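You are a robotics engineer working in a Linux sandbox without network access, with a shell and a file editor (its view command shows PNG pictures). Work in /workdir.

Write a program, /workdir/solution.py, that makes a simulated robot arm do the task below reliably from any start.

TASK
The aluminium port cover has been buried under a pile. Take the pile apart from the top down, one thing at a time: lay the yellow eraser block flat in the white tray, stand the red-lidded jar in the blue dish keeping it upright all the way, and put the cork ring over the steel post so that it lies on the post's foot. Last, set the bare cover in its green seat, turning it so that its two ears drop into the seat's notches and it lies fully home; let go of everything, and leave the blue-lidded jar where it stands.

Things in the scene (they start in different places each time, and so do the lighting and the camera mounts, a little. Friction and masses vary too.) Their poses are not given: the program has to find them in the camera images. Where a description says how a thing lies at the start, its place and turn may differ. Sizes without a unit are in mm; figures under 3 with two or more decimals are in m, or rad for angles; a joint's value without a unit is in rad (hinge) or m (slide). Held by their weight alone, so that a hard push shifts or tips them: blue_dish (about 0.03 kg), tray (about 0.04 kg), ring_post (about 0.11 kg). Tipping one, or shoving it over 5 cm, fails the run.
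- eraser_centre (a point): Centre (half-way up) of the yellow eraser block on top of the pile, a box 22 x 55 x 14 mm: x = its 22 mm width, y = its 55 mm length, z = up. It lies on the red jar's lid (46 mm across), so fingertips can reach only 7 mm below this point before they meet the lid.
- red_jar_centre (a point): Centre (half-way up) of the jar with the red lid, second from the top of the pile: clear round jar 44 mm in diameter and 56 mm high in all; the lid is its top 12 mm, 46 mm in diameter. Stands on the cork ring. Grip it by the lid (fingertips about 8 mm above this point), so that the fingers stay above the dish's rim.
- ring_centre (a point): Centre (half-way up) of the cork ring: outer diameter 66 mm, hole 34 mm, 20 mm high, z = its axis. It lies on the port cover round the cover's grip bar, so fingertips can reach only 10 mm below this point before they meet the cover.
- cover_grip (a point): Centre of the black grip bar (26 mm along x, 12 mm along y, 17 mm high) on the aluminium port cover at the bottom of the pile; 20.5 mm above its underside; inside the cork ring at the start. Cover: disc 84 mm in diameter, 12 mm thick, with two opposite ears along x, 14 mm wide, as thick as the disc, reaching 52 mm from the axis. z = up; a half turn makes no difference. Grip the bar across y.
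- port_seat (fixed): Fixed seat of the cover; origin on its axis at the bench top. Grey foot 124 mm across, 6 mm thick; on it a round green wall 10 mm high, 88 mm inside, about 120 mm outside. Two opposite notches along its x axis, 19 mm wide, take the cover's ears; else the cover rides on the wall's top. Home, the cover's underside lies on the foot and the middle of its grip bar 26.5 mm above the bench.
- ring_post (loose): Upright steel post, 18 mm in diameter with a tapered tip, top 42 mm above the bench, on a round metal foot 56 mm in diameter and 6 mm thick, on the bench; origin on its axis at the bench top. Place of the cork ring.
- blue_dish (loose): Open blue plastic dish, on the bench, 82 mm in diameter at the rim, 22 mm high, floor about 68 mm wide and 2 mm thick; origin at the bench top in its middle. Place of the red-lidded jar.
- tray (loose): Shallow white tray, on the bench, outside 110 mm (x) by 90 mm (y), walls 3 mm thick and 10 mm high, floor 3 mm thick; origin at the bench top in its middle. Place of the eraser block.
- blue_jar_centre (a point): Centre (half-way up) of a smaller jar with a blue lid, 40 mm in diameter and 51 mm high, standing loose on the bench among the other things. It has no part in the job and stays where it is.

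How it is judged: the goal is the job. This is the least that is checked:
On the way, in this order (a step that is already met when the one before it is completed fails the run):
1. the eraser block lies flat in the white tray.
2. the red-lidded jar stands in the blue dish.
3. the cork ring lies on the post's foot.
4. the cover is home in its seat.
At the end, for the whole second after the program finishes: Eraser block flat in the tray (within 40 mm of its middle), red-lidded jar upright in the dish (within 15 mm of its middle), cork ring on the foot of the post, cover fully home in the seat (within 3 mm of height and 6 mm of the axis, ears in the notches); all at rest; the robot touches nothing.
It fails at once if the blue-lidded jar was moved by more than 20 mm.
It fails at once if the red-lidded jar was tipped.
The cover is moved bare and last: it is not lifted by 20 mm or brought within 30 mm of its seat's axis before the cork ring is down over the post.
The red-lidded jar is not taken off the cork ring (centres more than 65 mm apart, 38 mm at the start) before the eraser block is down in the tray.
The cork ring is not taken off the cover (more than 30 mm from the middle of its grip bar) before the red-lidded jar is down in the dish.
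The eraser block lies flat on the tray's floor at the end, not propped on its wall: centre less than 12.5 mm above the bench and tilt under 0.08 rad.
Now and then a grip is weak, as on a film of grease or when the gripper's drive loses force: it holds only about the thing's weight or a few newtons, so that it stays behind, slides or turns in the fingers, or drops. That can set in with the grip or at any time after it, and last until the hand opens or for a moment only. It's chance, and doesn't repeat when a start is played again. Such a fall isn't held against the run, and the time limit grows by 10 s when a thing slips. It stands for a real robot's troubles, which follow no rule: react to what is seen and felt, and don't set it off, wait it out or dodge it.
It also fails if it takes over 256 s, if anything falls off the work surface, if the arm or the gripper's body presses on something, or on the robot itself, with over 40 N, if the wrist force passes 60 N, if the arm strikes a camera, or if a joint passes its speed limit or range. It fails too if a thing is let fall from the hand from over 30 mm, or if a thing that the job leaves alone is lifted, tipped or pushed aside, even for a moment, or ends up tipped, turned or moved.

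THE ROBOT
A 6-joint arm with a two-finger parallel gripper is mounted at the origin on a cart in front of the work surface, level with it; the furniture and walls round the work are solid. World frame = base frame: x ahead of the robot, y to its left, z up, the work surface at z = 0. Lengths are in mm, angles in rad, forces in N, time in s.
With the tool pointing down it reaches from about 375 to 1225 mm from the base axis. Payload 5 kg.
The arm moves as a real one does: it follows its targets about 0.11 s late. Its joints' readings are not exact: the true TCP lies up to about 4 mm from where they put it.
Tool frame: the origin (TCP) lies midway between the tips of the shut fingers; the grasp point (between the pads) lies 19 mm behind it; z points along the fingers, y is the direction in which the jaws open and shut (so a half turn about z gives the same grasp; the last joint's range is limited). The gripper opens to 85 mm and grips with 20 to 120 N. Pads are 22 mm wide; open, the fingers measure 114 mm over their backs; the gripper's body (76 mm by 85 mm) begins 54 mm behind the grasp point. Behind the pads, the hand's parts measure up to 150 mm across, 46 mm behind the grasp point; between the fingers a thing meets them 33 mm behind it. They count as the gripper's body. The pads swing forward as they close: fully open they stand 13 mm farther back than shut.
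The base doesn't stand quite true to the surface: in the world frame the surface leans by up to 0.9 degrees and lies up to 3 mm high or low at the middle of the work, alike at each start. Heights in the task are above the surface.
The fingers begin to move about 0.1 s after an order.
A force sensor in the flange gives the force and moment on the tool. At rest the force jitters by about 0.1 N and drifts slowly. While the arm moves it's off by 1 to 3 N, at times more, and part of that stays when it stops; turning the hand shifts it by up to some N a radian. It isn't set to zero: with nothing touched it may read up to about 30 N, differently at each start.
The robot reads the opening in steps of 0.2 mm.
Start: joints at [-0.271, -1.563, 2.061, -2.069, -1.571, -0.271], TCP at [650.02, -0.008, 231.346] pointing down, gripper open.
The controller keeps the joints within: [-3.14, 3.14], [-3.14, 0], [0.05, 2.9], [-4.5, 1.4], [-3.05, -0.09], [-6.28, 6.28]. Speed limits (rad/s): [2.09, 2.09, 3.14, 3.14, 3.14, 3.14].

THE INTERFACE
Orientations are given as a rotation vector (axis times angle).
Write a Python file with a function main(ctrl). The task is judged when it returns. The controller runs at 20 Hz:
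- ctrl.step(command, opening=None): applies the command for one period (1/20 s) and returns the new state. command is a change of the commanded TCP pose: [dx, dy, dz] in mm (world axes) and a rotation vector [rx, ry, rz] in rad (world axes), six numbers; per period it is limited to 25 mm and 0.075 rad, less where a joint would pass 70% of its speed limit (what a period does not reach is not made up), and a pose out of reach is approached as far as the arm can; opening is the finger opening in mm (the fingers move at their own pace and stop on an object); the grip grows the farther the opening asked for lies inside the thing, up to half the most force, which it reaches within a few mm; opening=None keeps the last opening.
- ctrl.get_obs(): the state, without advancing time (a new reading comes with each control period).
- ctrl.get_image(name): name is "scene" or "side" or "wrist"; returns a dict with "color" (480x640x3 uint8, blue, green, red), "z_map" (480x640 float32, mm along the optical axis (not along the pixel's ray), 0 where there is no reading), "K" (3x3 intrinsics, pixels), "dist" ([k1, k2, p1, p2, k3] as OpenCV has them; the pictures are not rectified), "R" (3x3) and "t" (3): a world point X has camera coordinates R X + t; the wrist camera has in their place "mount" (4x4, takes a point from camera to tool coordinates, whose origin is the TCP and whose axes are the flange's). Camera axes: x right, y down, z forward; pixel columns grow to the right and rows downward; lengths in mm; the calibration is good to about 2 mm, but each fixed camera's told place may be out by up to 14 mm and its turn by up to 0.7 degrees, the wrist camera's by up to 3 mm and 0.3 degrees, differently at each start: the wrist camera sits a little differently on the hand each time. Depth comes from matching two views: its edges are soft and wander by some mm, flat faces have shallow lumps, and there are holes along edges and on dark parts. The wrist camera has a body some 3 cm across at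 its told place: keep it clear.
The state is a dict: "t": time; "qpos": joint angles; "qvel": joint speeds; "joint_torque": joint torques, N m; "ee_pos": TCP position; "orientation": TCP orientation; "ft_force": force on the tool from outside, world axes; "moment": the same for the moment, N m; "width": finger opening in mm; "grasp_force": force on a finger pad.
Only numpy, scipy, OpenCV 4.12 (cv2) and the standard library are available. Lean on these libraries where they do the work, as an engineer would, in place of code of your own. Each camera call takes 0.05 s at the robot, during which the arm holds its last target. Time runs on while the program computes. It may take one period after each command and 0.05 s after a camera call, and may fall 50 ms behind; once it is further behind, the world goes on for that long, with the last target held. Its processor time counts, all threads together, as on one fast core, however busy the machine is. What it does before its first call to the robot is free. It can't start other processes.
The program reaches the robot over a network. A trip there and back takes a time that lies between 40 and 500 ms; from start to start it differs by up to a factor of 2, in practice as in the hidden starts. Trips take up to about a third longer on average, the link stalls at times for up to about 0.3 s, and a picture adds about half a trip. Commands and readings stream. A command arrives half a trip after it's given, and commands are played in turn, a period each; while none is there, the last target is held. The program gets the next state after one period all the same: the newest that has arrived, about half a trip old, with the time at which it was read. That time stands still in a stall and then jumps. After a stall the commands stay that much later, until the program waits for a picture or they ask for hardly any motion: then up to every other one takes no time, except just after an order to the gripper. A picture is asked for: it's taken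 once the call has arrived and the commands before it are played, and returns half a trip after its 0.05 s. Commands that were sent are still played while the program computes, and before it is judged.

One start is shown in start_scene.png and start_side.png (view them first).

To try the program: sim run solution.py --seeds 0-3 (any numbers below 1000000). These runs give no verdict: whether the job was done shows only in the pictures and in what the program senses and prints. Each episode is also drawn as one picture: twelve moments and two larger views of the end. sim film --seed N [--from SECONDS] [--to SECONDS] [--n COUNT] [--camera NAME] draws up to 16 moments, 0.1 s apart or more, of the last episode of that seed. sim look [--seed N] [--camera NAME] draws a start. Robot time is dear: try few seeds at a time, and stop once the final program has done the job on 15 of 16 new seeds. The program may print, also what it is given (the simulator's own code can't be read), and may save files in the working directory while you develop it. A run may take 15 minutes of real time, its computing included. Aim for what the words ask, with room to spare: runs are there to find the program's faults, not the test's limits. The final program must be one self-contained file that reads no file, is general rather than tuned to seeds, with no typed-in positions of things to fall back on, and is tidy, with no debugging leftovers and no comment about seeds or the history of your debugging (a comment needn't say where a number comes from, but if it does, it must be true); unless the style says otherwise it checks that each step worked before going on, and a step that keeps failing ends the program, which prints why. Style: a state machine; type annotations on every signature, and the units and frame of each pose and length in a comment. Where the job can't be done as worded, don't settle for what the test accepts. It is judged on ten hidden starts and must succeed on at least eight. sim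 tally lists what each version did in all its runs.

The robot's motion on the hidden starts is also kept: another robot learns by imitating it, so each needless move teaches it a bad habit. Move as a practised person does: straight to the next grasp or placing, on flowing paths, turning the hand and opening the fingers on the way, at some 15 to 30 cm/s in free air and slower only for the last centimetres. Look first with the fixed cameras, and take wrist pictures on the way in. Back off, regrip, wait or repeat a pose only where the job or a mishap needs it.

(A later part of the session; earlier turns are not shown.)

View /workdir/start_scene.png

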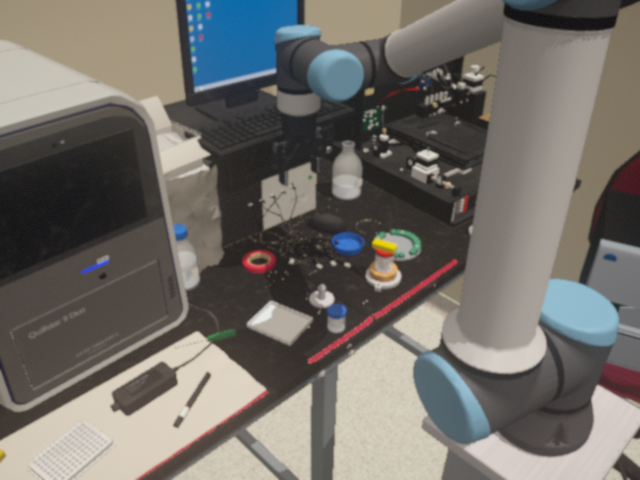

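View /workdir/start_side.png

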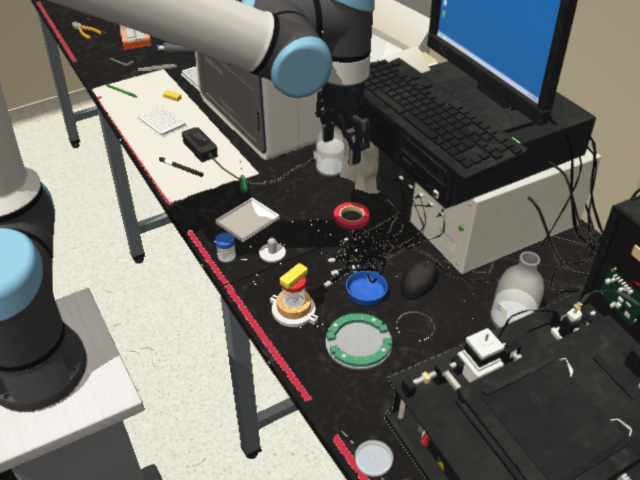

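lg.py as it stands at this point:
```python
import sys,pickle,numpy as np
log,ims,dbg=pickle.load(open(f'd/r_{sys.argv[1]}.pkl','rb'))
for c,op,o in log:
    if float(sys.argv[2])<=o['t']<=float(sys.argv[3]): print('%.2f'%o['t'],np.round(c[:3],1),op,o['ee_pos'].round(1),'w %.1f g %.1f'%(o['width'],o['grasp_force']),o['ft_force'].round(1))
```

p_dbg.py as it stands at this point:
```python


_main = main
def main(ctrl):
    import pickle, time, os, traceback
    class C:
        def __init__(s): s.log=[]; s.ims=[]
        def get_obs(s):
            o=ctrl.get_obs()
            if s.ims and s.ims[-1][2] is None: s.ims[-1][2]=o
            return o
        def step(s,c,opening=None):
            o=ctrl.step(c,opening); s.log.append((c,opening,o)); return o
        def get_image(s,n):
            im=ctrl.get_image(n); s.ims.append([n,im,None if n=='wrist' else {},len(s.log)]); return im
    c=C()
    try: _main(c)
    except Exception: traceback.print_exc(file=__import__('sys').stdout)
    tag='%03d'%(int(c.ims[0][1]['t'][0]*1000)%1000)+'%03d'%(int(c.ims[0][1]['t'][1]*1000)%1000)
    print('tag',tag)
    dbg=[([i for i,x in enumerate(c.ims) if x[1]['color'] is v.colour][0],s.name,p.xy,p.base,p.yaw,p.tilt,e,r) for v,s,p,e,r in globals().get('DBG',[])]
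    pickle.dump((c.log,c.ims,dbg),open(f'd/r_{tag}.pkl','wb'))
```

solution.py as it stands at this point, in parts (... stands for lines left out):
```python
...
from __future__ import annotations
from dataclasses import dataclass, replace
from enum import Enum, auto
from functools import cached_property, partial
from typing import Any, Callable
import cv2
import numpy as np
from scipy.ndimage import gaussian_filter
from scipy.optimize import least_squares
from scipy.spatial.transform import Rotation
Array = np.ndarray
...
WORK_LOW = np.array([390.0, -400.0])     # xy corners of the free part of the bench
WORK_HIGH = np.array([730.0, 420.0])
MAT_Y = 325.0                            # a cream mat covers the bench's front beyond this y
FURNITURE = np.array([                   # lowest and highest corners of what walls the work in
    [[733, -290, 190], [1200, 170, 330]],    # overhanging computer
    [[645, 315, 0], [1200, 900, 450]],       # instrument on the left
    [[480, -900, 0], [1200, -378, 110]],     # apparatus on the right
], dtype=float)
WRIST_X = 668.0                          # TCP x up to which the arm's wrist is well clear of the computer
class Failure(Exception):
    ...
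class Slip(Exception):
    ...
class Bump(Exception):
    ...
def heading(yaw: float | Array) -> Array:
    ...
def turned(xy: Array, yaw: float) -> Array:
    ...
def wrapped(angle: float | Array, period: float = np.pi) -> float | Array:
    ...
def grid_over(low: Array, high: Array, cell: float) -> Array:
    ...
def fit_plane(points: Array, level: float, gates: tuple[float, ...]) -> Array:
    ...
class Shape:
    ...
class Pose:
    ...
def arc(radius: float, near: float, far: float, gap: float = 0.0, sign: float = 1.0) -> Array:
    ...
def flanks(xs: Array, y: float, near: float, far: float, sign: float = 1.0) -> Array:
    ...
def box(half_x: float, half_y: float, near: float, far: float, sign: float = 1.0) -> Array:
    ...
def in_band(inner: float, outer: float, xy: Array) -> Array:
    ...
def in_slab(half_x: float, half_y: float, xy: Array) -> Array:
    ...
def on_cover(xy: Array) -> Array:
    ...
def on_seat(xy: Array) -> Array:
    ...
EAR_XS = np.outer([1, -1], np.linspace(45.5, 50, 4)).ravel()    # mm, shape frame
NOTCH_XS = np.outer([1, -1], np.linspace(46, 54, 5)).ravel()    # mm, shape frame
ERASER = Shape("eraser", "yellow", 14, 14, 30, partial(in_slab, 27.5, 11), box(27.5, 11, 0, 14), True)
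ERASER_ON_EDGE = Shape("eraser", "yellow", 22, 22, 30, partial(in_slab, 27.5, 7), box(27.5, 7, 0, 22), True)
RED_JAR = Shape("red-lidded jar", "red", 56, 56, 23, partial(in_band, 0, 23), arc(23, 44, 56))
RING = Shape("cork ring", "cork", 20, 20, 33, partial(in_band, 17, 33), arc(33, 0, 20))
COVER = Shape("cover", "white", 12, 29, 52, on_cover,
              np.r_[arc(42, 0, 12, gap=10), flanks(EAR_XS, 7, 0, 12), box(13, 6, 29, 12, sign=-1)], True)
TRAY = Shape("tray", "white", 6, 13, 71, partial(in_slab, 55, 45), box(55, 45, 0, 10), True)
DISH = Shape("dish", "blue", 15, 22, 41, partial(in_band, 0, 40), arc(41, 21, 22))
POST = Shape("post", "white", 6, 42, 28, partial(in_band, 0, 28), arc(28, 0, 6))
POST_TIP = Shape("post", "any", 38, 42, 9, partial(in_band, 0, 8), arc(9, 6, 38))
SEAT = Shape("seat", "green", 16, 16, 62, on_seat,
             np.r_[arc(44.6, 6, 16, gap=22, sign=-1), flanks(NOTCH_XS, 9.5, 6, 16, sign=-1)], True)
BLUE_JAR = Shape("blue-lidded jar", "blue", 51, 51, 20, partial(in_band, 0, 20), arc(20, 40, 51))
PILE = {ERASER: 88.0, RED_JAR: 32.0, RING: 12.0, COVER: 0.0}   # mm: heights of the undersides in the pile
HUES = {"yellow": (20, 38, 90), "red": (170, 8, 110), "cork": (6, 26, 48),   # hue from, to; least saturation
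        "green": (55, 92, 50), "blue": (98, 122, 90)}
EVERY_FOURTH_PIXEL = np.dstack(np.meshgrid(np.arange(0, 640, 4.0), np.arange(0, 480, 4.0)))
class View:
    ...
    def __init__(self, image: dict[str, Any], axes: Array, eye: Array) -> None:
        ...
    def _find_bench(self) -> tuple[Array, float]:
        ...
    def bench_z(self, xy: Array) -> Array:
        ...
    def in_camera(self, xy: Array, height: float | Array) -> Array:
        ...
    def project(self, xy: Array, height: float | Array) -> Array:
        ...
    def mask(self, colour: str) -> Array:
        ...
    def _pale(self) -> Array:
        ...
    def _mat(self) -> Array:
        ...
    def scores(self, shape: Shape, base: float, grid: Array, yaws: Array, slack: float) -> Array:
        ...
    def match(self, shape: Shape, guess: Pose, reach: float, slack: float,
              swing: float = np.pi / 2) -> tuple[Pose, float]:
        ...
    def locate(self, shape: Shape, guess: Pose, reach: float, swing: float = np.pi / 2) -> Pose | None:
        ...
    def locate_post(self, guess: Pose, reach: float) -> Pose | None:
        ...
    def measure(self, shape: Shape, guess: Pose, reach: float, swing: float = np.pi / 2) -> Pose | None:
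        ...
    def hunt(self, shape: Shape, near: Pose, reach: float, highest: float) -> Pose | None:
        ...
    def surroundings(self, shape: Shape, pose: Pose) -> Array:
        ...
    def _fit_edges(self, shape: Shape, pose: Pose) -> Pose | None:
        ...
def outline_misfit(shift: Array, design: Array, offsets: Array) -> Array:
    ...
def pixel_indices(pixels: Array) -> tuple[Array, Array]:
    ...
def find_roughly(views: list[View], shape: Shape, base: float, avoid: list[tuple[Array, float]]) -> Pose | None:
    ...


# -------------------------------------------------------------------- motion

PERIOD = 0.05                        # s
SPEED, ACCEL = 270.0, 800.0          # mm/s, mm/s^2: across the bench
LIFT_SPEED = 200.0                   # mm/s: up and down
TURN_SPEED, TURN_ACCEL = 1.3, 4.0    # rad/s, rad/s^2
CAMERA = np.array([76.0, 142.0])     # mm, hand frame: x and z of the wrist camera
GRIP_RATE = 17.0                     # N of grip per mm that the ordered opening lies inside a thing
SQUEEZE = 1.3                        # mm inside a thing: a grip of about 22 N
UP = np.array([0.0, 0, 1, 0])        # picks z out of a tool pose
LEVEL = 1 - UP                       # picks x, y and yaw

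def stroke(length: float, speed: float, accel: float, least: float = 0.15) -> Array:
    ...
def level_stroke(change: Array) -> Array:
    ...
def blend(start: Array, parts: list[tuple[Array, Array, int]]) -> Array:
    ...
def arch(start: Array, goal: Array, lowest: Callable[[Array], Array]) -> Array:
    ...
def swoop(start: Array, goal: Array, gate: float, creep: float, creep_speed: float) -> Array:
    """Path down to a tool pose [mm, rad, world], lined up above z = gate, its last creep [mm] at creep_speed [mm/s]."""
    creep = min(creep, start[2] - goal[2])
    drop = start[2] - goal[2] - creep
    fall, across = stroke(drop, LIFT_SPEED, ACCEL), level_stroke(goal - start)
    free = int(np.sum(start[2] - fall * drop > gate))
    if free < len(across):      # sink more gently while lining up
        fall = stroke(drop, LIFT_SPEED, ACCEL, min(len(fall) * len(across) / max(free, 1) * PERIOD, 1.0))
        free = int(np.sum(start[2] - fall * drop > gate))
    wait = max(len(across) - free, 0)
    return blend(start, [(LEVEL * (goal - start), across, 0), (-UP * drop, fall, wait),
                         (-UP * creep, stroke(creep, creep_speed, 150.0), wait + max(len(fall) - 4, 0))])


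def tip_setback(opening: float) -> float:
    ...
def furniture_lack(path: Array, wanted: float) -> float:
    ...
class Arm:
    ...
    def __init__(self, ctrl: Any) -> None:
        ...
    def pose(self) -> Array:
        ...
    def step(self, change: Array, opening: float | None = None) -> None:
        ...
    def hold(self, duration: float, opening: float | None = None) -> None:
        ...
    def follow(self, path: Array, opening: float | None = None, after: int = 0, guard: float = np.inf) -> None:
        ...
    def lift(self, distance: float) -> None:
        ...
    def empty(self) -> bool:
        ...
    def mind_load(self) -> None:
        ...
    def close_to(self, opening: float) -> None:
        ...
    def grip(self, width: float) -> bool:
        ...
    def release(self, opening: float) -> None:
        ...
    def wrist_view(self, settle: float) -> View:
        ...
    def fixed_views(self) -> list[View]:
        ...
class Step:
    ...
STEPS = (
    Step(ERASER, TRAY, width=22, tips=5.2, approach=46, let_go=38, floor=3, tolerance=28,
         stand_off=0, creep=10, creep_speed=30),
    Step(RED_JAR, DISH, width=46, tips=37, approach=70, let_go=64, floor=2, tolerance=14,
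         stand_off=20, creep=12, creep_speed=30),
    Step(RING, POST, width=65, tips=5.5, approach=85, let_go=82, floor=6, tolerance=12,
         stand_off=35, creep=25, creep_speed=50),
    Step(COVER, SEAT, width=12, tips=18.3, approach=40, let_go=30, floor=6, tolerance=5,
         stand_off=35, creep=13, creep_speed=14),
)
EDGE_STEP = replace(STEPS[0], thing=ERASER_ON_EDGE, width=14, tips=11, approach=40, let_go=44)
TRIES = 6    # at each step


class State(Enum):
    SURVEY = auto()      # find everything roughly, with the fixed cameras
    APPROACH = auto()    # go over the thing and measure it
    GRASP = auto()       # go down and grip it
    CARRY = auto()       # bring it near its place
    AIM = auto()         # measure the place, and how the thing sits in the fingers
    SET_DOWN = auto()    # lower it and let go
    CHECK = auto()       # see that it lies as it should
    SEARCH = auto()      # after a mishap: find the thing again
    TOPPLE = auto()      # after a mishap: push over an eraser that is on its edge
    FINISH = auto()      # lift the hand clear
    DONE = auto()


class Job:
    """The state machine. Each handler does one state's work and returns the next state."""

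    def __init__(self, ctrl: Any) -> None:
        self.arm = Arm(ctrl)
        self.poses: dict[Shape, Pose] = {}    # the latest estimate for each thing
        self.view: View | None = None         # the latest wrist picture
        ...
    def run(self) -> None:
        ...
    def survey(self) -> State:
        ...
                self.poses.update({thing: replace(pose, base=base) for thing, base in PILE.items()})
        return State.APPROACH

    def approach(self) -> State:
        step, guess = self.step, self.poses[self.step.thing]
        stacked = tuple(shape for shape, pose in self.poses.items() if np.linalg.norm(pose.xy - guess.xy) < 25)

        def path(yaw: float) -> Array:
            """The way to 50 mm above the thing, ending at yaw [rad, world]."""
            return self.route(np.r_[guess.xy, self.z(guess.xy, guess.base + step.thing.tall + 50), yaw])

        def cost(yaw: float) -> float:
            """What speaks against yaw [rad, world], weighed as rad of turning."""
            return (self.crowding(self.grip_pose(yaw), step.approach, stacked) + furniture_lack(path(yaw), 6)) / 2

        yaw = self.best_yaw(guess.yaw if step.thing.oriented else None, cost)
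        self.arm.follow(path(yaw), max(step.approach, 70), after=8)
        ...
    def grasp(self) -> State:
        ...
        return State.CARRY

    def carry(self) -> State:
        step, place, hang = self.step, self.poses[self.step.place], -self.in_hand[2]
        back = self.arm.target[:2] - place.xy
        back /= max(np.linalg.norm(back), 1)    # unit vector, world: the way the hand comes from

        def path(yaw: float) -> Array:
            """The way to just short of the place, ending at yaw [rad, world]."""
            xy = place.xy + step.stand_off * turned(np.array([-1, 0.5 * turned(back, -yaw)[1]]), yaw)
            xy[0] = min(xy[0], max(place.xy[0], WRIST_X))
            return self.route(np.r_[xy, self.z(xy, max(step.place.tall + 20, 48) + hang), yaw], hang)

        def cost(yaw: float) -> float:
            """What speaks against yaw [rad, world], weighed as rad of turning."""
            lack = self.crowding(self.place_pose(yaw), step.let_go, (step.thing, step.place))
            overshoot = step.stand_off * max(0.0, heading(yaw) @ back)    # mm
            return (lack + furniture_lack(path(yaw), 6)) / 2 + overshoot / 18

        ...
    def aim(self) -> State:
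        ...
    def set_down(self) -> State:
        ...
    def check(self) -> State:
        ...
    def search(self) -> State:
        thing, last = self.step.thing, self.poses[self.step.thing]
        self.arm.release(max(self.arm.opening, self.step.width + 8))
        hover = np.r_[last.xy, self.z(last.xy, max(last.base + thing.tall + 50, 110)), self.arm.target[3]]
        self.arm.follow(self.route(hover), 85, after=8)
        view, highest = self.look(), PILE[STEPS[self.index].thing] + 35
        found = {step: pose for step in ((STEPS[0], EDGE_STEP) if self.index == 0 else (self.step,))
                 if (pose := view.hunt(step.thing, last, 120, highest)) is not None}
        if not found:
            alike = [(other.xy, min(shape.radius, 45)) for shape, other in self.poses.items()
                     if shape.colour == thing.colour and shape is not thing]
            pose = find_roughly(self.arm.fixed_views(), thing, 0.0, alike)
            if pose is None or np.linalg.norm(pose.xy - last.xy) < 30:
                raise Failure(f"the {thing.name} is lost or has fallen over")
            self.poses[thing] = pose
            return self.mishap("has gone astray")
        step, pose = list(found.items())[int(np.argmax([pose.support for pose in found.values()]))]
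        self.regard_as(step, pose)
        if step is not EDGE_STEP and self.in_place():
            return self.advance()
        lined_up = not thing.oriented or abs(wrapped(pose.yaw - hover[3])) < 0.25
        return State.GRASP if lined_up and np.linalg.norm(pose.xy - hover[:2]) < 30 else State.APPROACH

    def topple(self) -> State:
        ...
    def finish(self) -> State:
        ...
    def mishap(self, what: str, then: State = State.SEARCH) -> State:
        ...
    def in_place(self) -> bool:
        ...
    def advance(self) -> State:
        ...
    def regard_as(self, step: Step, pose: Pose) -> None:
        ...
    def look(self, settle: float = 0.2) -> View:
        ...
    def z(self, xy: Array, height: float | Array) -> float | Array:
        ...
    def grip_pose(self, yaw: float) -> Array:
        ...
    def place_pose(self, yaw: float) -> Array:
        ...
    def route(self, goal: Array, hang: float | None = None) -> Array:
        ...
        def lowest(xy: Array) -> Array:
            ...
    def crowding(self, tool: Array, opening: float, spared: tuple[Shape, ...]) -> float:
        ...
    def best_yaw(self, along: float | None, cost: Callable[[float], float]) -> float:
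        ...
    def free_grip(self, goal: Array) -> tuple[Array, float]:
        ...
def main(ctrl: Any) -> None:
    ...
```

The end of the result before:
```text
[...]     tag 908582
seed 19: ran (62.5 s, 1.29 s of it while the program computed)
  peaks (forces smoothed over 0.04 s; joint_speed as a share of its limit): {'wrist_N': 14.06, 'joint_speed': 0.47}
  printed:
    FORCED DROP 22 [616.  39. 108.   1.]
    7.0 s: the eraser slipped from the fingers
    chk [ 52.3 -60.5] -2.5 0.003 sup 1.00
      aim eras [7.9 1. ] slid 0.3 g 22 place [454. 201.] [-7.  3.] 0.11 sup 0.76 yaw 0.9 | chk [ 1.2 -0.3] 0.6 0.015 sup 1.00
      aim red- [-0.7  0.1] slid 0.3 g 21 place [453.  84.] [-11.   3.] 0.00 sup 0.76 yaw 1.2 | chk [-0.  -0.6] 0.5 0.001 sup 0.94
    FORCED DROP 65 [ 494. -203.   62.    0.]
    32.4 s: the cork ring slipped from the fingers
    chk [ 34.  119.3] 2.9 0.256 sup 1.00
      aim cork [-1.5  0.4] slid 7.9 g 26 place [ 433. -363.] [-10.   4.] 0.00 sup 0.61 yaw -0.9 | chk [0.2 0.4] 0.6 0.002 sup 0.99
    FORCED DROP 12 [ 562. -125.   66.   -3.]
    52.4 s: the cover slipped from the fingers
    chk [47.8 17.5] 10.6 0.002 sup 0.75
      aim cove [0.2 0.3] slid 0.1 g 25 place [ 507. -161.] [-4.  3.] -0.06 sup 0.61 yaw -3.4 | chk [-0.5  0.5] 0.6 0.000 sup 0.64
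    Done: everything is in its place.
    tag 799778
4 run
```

```bash
cd /workdir; python3 lg.py 903836 29.2 30.3 | awk 'NR%2' | cut -c1-100; python3 lg.py 903836 35.2 36.4| awk 'NR%2'| cut -c1-100
python3 - <<'E'
s=open('solution.py').read()
s=s.replace('''        def path(yaw: float) -> Array:
            """The way to just short of the place, ending at yaw [rad, world]."""
            xy = place.xy + step.stand_off * turned(np.array([-1, 0.5 * turned(back, -yaw)[1]]), yaw)
            xy[0] = min(xy[0], max(place.xy[0], WRIST_X))
''','''        def path(yaw: float) -> Array:
            """The way to just short of the place, ending at yaw [rad, world]."""
            xy = place.xy + step.stand_off * turned(np.array([-1, 0.5 * turned(back, -yaw)[1]]), yaw)
            xy[0] = min(xy[0], max(place.xy[0], WRIST_X))
''')
s=s.replace('''            lack = self.crowding(self.place_pose(yaw), step.let_go, (step.thing, step.place))
            overshoot = step.stand_off * max(0.0, heading(yaw) @ back)    # mm
            return (lack + furniture_lack(path(yaw), 6)) / 2 + overshoot / 18
''','''            way = path(yaw)
            lack = self.crowding(self.place_pose(yaw), step.let_go, (step.thing, step.place)) + furniture_lack(way, 6)
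            overshoot = step.stand_off * max(0.0, heading(yaw) @ back)                   # mm past the place
            brink = max(0.0, WORK_LOW[0] + 40 - way[-1, 0]) * (step.thing is not COVER)  # mm: it could roll off there
            return lack / 2 + overshoot / 18 + brink / 12
''')
s=s.replace('''            pose = find_roughly(self.arm.fixed_views(), thing, 0.0, alike)
            if pose is None or np.linalg.norm(pose.xy - last.xy) < 30:
                raise Failure(f"the {thing.name} is lost or has fallen over")
''','''            pose = find_roughly(self.arm.fixed_views(), thing, 0.0, alike)
            if pose is None or pose.xy[0] > WRIST_X + 12 or np.linalg.norm(pose.xy - last.xy) < 30:
                raise Failure(f"the {thing.name} is lost, out of reach or on its side")
''')
s=s.replace('''        self.regard_as(step, pose)
        if step is not EDGE_STEP and self.in_place():
            return self.advance()
''','''        self.regard_as(step, pose)
        if step is not EDGE_STEP and self.in_place():
            return self.advance()
        if furniture_lack(self.grip_pose(np.pi)[None], 0) > 0 and furniture_lack(self.grip_pose(np.pi / 2)[None], 0) > 0:
            raise Failure(f"the {thing.name} has come to lie out of reach")
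''') if False else s
open('solution.py','w').write(s)
E
cat > pl.py <<'E'
import sys,pickle,numpy as np,cv2
rows=[]
for tag in sys.argv[1:]:
    log,ims,dbg=pickle.load(open(f'd/r_{tag}.pkl','rb'))
    t=np.array([o['t'] for _,_,o in log]);p=np.array([o['ee_pos'] for _,_,o in log]);k=np.r_[True,np.diff(t)>.02];t=t[k];p=p[k]
    v=np.linalg.norm(np.diff(p,axis=0),axis=1)/np.diff(t)
    a=np.full((360,1800,3),255,np.uint8)
    P=lambda x,y:np.c_[x,y].astype(np.int32)
    cv2.polylines(a,[P(t[1:]*25,350-v)],False,(255,0,0));cv2.polylines(a,[P(t*25,350-p[:,2]*1.4)],False,(0,0,255))
    for y in (150,300): cv2.line(a,(0,350-y),(1050,350-y),(200,200,200))
    cv2.polylines(a,[P(1420-p[:,1],340-(p[:,0]-380))],False,(0,0,0))
    rows.append(a)
cv2.imwrite('o.png',np.vstack(rows))
E
python3 pl.py 660350 047628 877167
```

View /workdir/o.png

```text
29.22 [0. 0. 0.] 10.7 [ 544.  -135.6   17.3] w 11.3 g 24.5 [  2.3 -12.6  17.1]
29.38 [0.  0.  0.2] None [ 544.  -135.6   17.3] w 11.3 g 25.2 [  2.4 -12.8  16.1]
29.46 [0.  0.  4.7] None [ 544.  -135.6   17.3] w 11.3 g 25.2 [  2.4 -12.9  16.2]
29.58 [ 0.3 -0.9  9.2] None [ 544.  -135.6   17.3] w 11.3 g 25.2 [  2.4 -12.8  16. ]
29.65 [ 1.4 -4.2  7.5] None [ 544.  -135.6   17.3] w 11.3 g 25.1 [  2.4 -13.   16.1]
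29.78 [ 2.4 -7.2  1.9] None [ 543.8 -135.6   17.8] w 11.5 g 11.2 [  2.5 -12.8  12.8]
29.88 [ 2.6 -7.9 -0. ] None [ 543.8 -135.5   19.7] w 11.8 g 9.5 [  2.4 -13.8  11.9]
29.98 [ 2.6 -7.9  0. ] None [ 543.6 -135.6   28.5] w 11.8 g 4.2 [  3.1 -13.2  13.3]
30.02 [ 2.6 -7.9  0. ] None [ 543.9 -136.2   34.8] w 10.9 g 0.0 [  2.4 -12.6  12.6]
30.18 [ 1.4 -4.3  0. ] None [ 548.2 -147.7   58.9] w 10.7 g 0.0 [  2.9 -11.9  16. ]
30.28 [ 0.3 -0.8  0. ] None [ 552.9 -161.5   63.6] w 10.7 g 0.0 [  2.1 -11.5  14.2]
35.23 [0. 0. 0.] 10.7 [ 543.3 -136.    17.3] w 39.5 g 0.0 [  2.9 -13.   14.4]
35.32 [0. 0. 0.] 10.7 [ 543.3 -136.1   17.2] w 26.6 g 0.0 [  2.9 -12.7  14.5]
35.40 [0. 0. 0.] 10.7 [ 543.3 -136.1   17.1] w 14.2 g 0.0 [  3.  -12.8  14.8]
35.54 [0. 0. 0.] 10.7 [ 543.4 -136.1   17.2] w 11.3 g 25.2 [  2.8 -12.6  16.9]
35.60 [0.  0.  1.9] None [ 543.4 -136.1   17.2] w 11.3 g 25.2 [  2.8 -12.8  16.8]
35.64 [ 0.  -0.1  7.5] None [ 543.4 -136.1   17.2] w 11.3 g 25.2 [  2.8 -12.6  16.8]
35.74 [ 0.8 -2.4  9.2] None [ 543.4 -136.1   17.2] w 12.0 g 5.0 [  3.2 -12.7  15. ]
35.94 [ 2.  -5.9  4.7] None [ 543.4 -136.1   17.2] w 12.0 g 4.3 [  2.9 -12.9  14.5]
36.04 [ 2.7 -7.8  0.2] None [ 543.2 -136.    18.7] w 12.0 g 3.5 [  2.7 -13.1  13.5]
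36.14 [ 2.7 -7.8  0. ] None [ 543.2 -136.1   26.4] w 11.8 g 2.4 [  2.7 -13.5  15.2]
36.24 [ 2.1 -6.3  0. ] None [ 543.4 -136.9   37.1] w 10.7 g 0.0 [  1.9 -12.1  13. ]
36.34 [ 0.8 -2.3  0. ] None [ 545.4 -142.2   52.3] w 10.7 g 0.0 [  1.8 -12.7  14.9]
```

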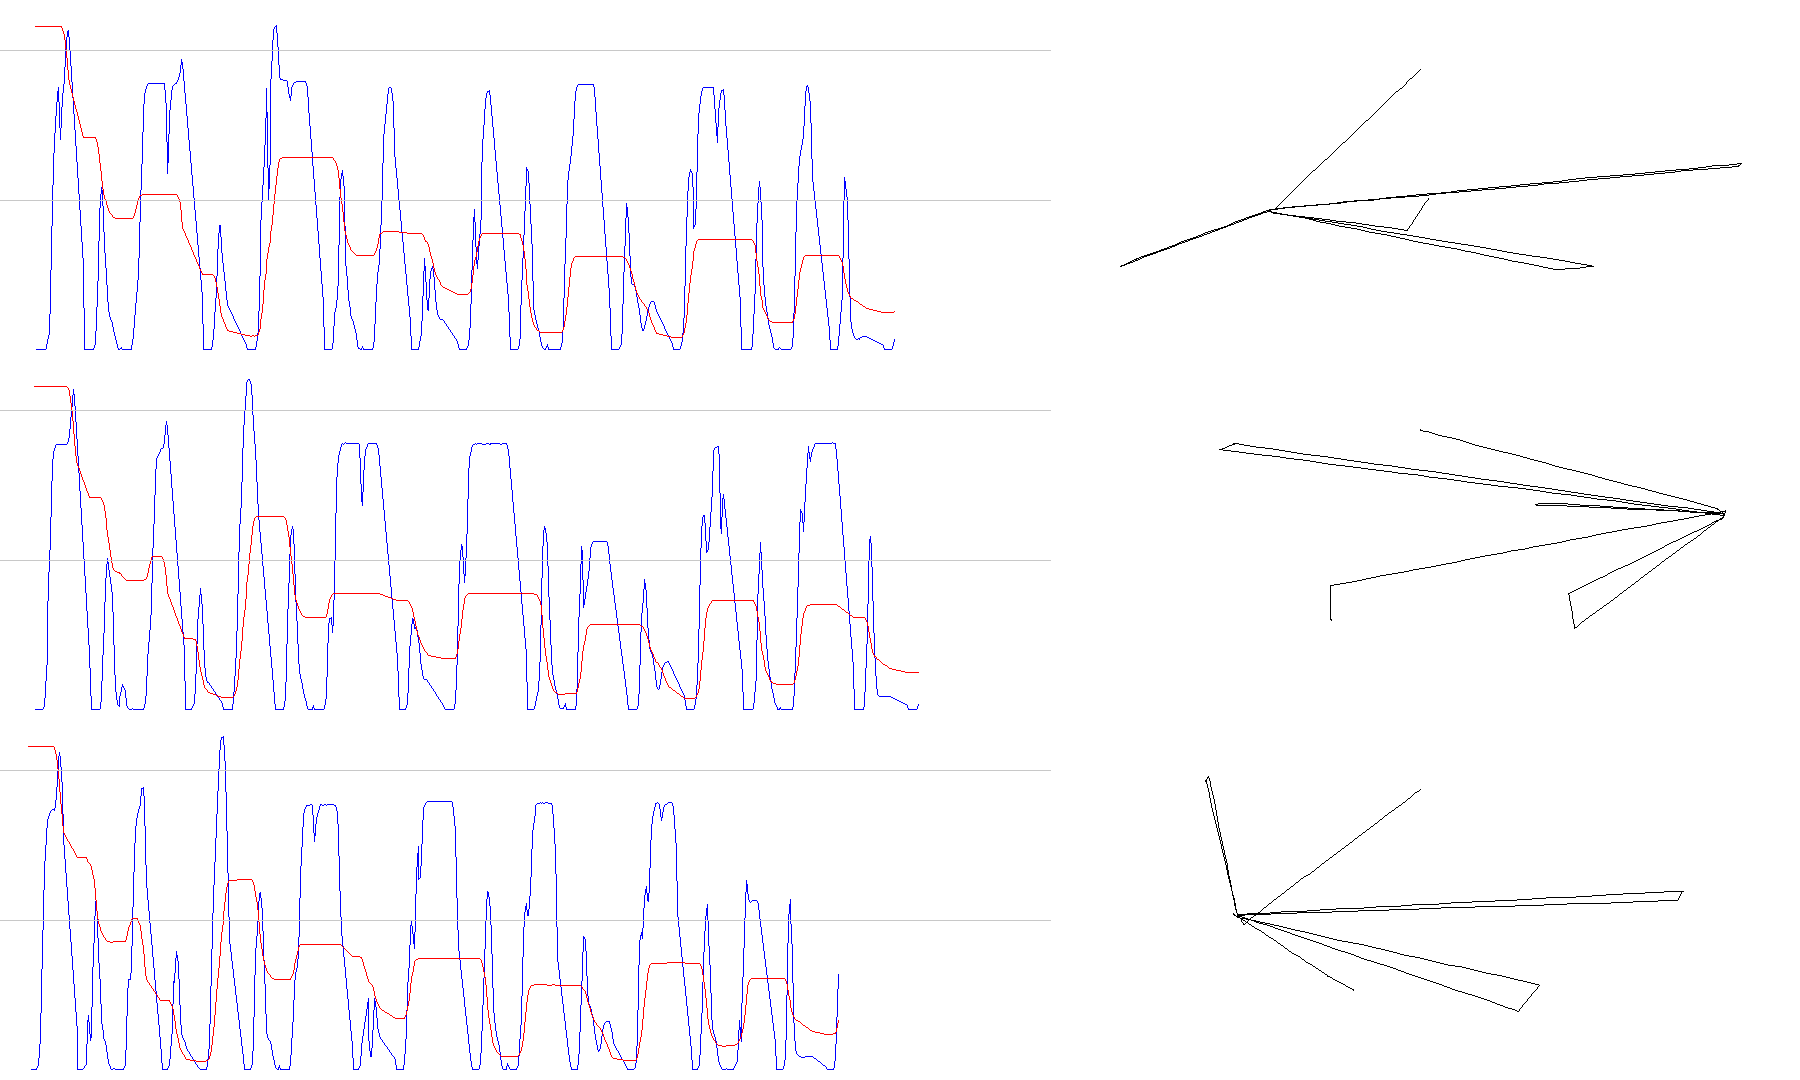

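```bash
cd /workdir; python3 - <<'E'
s=open('solution.py').read()
s=s.replace('''    wait = max(len(across) - free, 0)
    return blend(start, [(LEVEL * (goal - start), across, 0), (-UP * drop, fall, wait),
                         (-UP * creep, stroke(creep, creep_speed, 150.0), wait + max(len(fall) - 4, 0))])''','''    wait = max(len(across) - free, 0)
    overlap = 2 + round(creep_speed / CREEP_ACCEL / PERIOD)    # the creep gathers pace as the fall dies away
    return blend(start, [(LEVEL * (goal - start), across, 0), (-UP * drop, fall, wait),
                         (-UP * creep, stroke(creep, creep_speed, CREEP_ACCEL), wait + max(len(fall) - overlap, 0))])''')
s=s.replace("TURN_SPEED, TURN_ACCEL = 1.3","CREEP_ACCEL = 150.0                  # mm/s^2: over the last centimetres\nTURN_SPEED, TURN_ACCEL = 1.3")
s=s.replace('''            brink = max(0.0, WORK_LOW[0] + 40 - way[-1, 0]) * (step.thing is not COVER)  # mm: it could roll off there
''','''            brink = 0.0 if step.thing is COVER else max(0.0, WORK_LOW[0] + 40 - way[-1, 0])    # mm too near the edge
''').replace("back)                   # mm past","back)    # mm past")
for n,d in [("survey","Find all things with the fixed cameras."),("approach","Go over the thing, turning the hand to suit, and measure it."),("grasp","Go down to the thing and grip it."),("carry","Bring the load to just short of its place."),("aim","Measure the load and its place in one picture."),("set_down","Lower the load into its place and let go."),("check","See that the thing lies as it should."),("search","Look for the thing from above where it was last, then with the fixed cameras."),("topple","Push the eraser over from its edge with one finger."),("finish","Lift the hand clear.")]:
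    s=s.replace(f"    def {n}(self) -> State:\n",f'    def {n}(self) -> State:\n        """{d}"""\n')
import re
a=s.index("class State(Enum):");b=s.index("class Job:")
s=s[:a]+'''class State(Enum):
    """A step runs from APPROACH to CHECK; SEARCH and TOPPLE follow only a mishap."""
'''+''.join(f"    {n} = auto()\n" for n in "SURVEY APPROACH GRASP CARRY AIM SET_DOWN CHECK SEARCH TOPPLE FINISH DONE".split())+"\n\n"+s[b:]
open('solution.py','w').write(s)
E
awk 'length>122' solution.py; sim run solution.py --seeds 1000-1007
```

```text
seed 1000: ran (38.41 s, 0.73 s of it while the program computed)
  peaks (forces smoothed over 0.04 s; joint_speed as a share of its limit): {'wrist_N': 10.64, 'joint_speed': 0.4}
  printed:
    Done: everything is in its place.
seed 1001: ran (39.04 s, 0.72 s of it while the program computed)
  peaks (forces smoothed over 0.04 s; joint_speed as a share of its limit): {'wrist_N': 12.55, 'joint_speed': 0.34}
  printed:
    Done: everything is in its place.
seed 1002: ran (33.82 s, 0.81 s of it while the program computed)
  peaks (forces smoothed over 0.04 s; joint_speed as a share of its limit): {'wrist_N': 9.61, 'joint_speed': 0.44}
  printed:
    Done: everything is in its place.
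seed 1003: ran (37.39 s, 0.77 s of it while the program computed)
  peaks (forces smoothed over 0.04 s; joint_speed as a share of its limit): {'wrist_N': 7.27, 'joint_speed': 0.51}
  printed:
    Done: everything is in its place.
seed 1004: ran (37.76 s, 0.56 s of it while the program computed)
  peaks (forces smoothed over 0.04 s; joint_speed as a share of its limit): {'wrist_N': 7.98, 'joint_speed': 0.48}
  printed:
    Done: everything is in its place.
seed 1005: ran (37.38 s, 0.74 s of it while the program computed)
  peaks (forces smoothed over 0.04 s; joint_speed as a share of its limit): {'wrist_N': 16.05, 'joint_speed': 0.46}
  printed:
    Done: everything is in its place.
seed 1006: ran (35.45 s, 0.72 s of it while the program computed)
  peaks (forces smoothed over 0.04 s; joint_speed as a share of its limit): {'wrist_N': 6.9, 'joint_speed': 0.52}
  printed:
    Done: everything is in its place.
seed 1007: stopped at 15.69 s: the arm or the gripper's body pressed on something with over 40 N (arm wrist2 on keyboard_c0) (15.69 s, 0.42 s of it while the program computed)
  peaks (forces smoothed over 0.04 s; joint_speed as a share of its limit): {'wrist_N': 2.7, 'joint_speed': 0.45}
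seed 1000 drawn, picture: /workdir/pics/film_90_1000.png
seed 1001 drawn, picture: /workdir/pics/film_90_1001.png
seed 1002 drawn, picture: /workdir/pics/film_90_1002.png
seed 1003 drawn, picture: /workdir/pics/film_90_1003.png
seed 1004 drawn, picture: /workdir/pics/film_90_1004.png
seed 1005 drawn, picture: /workdir/pics/film_90_1005.png
seed 1006 drawn, picture: /workdir/pics/film_90_1006.png
seed 1007 drawn, picture: /workdir/pics/film_90_1007.png
8 run
```

View /workdir/pics/film_90_1007.png

```bash
cd /workdir; cat solution.py p_mon.py p_dbg.py > dev.py; sim run dev.py --seeds 1007-1007 | grep -vE "File|\^\^"; python3 lg.py $(ls -t d/r_*|head -1|sed 's/.*r_//;s/.pkl//') 12 17 | awk 'NR%3==0' | cut -c1-70
```

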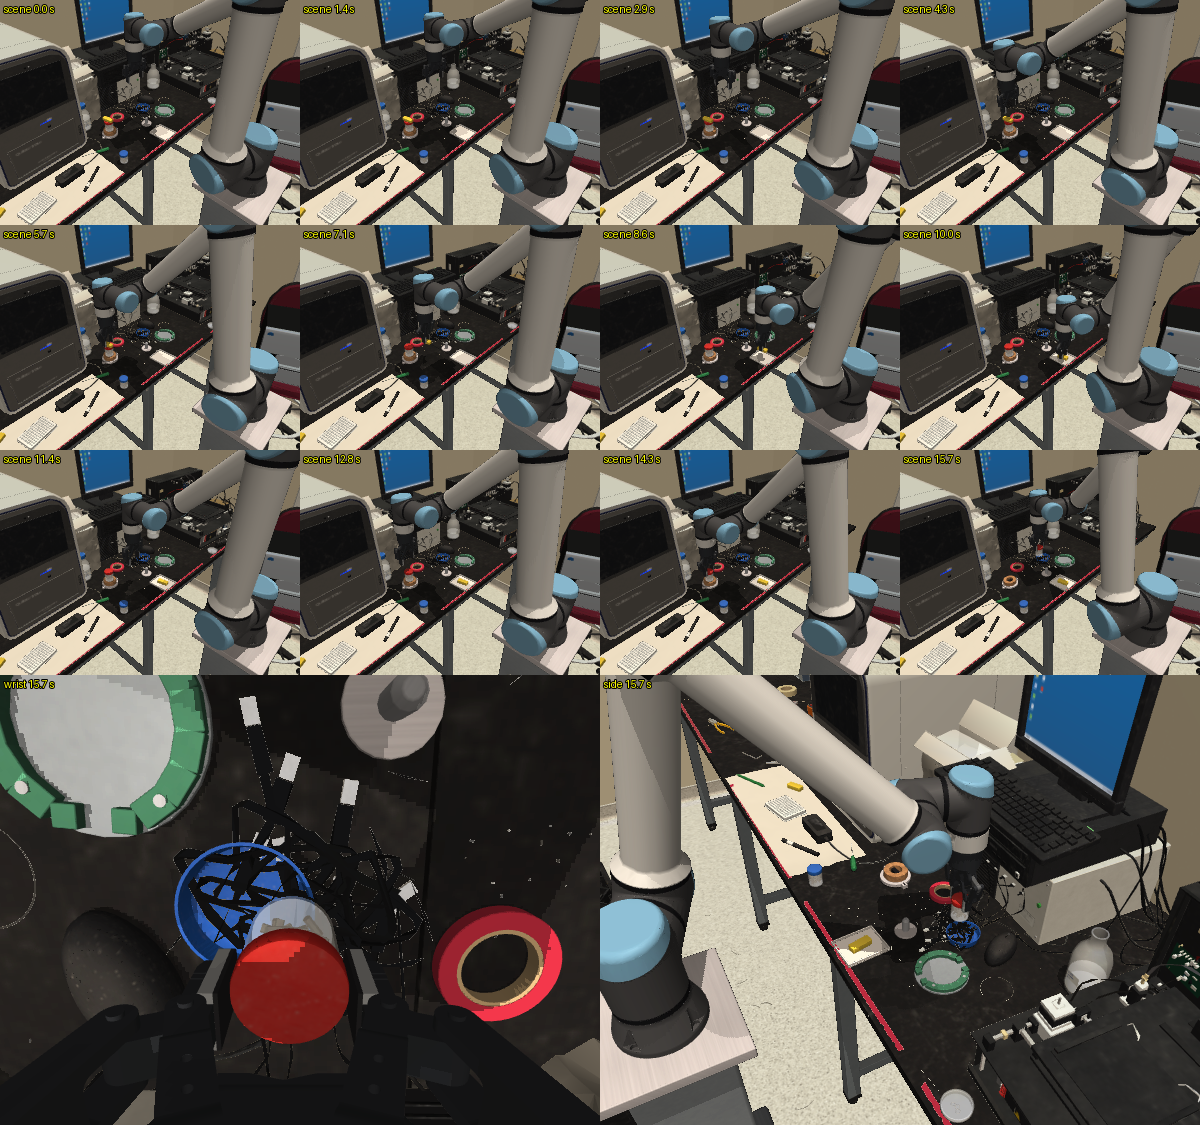

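```text
seed 1007: stopped at 15.77 s: the arm or the gripper's body pressed on something with over 40 N (arm wrist2 on keyboard_c0) (15.77 s, 0.44 s of it while the program computed)
  peaks (forces smoothed over 0.04 s; joint_speed as a share of its limit): {'wrist_N': 2.76, 'joint_speed': 0.45}
  printed:
      aim eras [0.3 0.7] slid 0.5 g 22 place [454.  -7.] [-7. -0.] 0.05 sup 0.81 yaw -2.9 | chk [-0.1  0.9] 0.5 0.003 sup 1.00
    Traceback (most recent call last):
    Over: ended
    tag 646930
seed 1007 drawn, picture: /workdir/pics/film_91_1007.png
1 run
12.57 [-1.2 -0.3 -4.2] 70 [655.3 189.3 134.6] w 69.9 g 0.0 [13.8  7.2 
12.79 [-0.1 -0.  -9.4] 70 [655.3 189.3 134.6] w 69.9 g 0.0 [14.   7.  
12.93 [ 0.   0.  -8.1] 70 [655.2 189.2 134.3] w 69.9 g 0.0 [14.1  7.3 
12.98 [ 0.   0.  -1.5] 70 [654.9 189.1 133.2] w 69.9 g 0.0 [14.6  7.9 
13.24 [ 0.  0. -0.] 70 [651.8 188.5 104.1] w 69.9 g 0.0 [13.9  8.3  3.
13.38 [0. 0. 0.] 44.7 [651.6 188.5  87.9] w 69.9 g 0.0 [14.   7.4  5.9
13.54 [0. 0. 0.] 44.7 [651.1 188.4  69.4] w 69.9 g 0.0 [13.6  8.3  5.2
13.70 [0. 0. 0.] 44.7 [651.2 188.4  64.7] w 69.9 g 0.0 [14.2  8.1  5.7
13.82 [0. 0. 0.] 44.7 [651.3 188.5  64.4] w 54.6 g 0.0 [14.   7.6  6.1
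13.93 [0. 0. 0.] 44.7 [651.5 188.5  64.6] w 45.1 g 20.3 [13.5  8.2  8.
14.11 [0.  0.  2.9] None [651.5 188.5  64.6] w 45.1 g 20.7 [13.3  7.8 
14.28 [ 0.6 -3.7  2.9] None [651.5 188.5  64.6] w 45.1 g 20.7 [13.2  7
14.41 [  1.7 -11.6   0. ] None [651.5 188.5  64.6] w 45.1 g 20.7 [13.4
14.58 [  1.9 -12.9   0. ] None [651.1 188.4  66.9] w 45.1 g 20.7 [14.2
14.74 [  1.9 -12.9   0. ] None [652.2 183.4  79. ] w 45.1 g 20.7 [14.4
14.88 [  1.9 -12.9   0. ] None [655.6 161.2  81.5] w 45.1 g 20.7 [14.3
14.94 [  1.9 -12.9   0. ] None [657.6 147.6  81.5] w 45.1 g 20.7 [12.8
15.17 [  1.9 -12.9   0. ] None [666.3  90.1  81.5] w 45.1 g 20.7 [12.6
15.32 [  1.7 -11.6   0. ] None [672.1  51.3  81.5] w 45.1 g 20.7 [15.3
15.47 [ 0.6 -3.7  0. ] None [678.   12.5  81.5] w 45.1 g 20.7 [14.3  7
```

```bash
cd /workdir; for z in 15 45 90; do cat > p_exp.py <<E

def main(ctrl):
    a=Arm(ctrl); a.follow(arch(a.target,np.array([640,-40,231,3.14]),lambda xy:xy[:,0]*0),0)
    a.follow(arch(a.target,np.array([640,-40,125,3.14]),lambda xy:xy[:,0]*0))
    a.follow(arch(a.target,np.array([672,-40,$z,3.14]),lambda xy:xy[:,0]*0)); a.hold(.8); q=a.state['joint_torque'].copy()
    for k in range(20):
        for i in range(4): a.step(np.array([.375,0,0,0]))
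        a.hold(.45); d=a.state['joint_torque']-q; print($z,a.target[0],a.pose()[0].round(2),d.round(0),flush=True)
E
cat solution.py p_exp.py > dev3.py; sim run dev3.py --seeds 0-0 | grep -v drawn | (head -1; tail -4); done
python3 - <<'E'
import pickle,numpy as np
log,ims,dbg=pickle.load(open('d/r_646930.pkl','rb'))
print(np.array([650,0,231.3])+np.sum([c[:3] for c,_,_ in log],0))
E
```

```text
seed 0: stopped at 12.68 s: the arm or the gripper's body pressed on something with over 40 N (arm wrist2 on keyboard_c0) (12.68 s)
seed 0: stopped at 13.19 s: the arm or the gripper's body pressed on something with over 40 N (arm wrist2 on keyboard_c0) (13.19 s)
seed 0: stopped at 12.47 s: the arm or the gripper's body pressed on something with over 40 N (gripper body/arm wrist3 on keyboard_c0) (12.47 s)
[694.21993644 -96.45056097  81.18247584]
```

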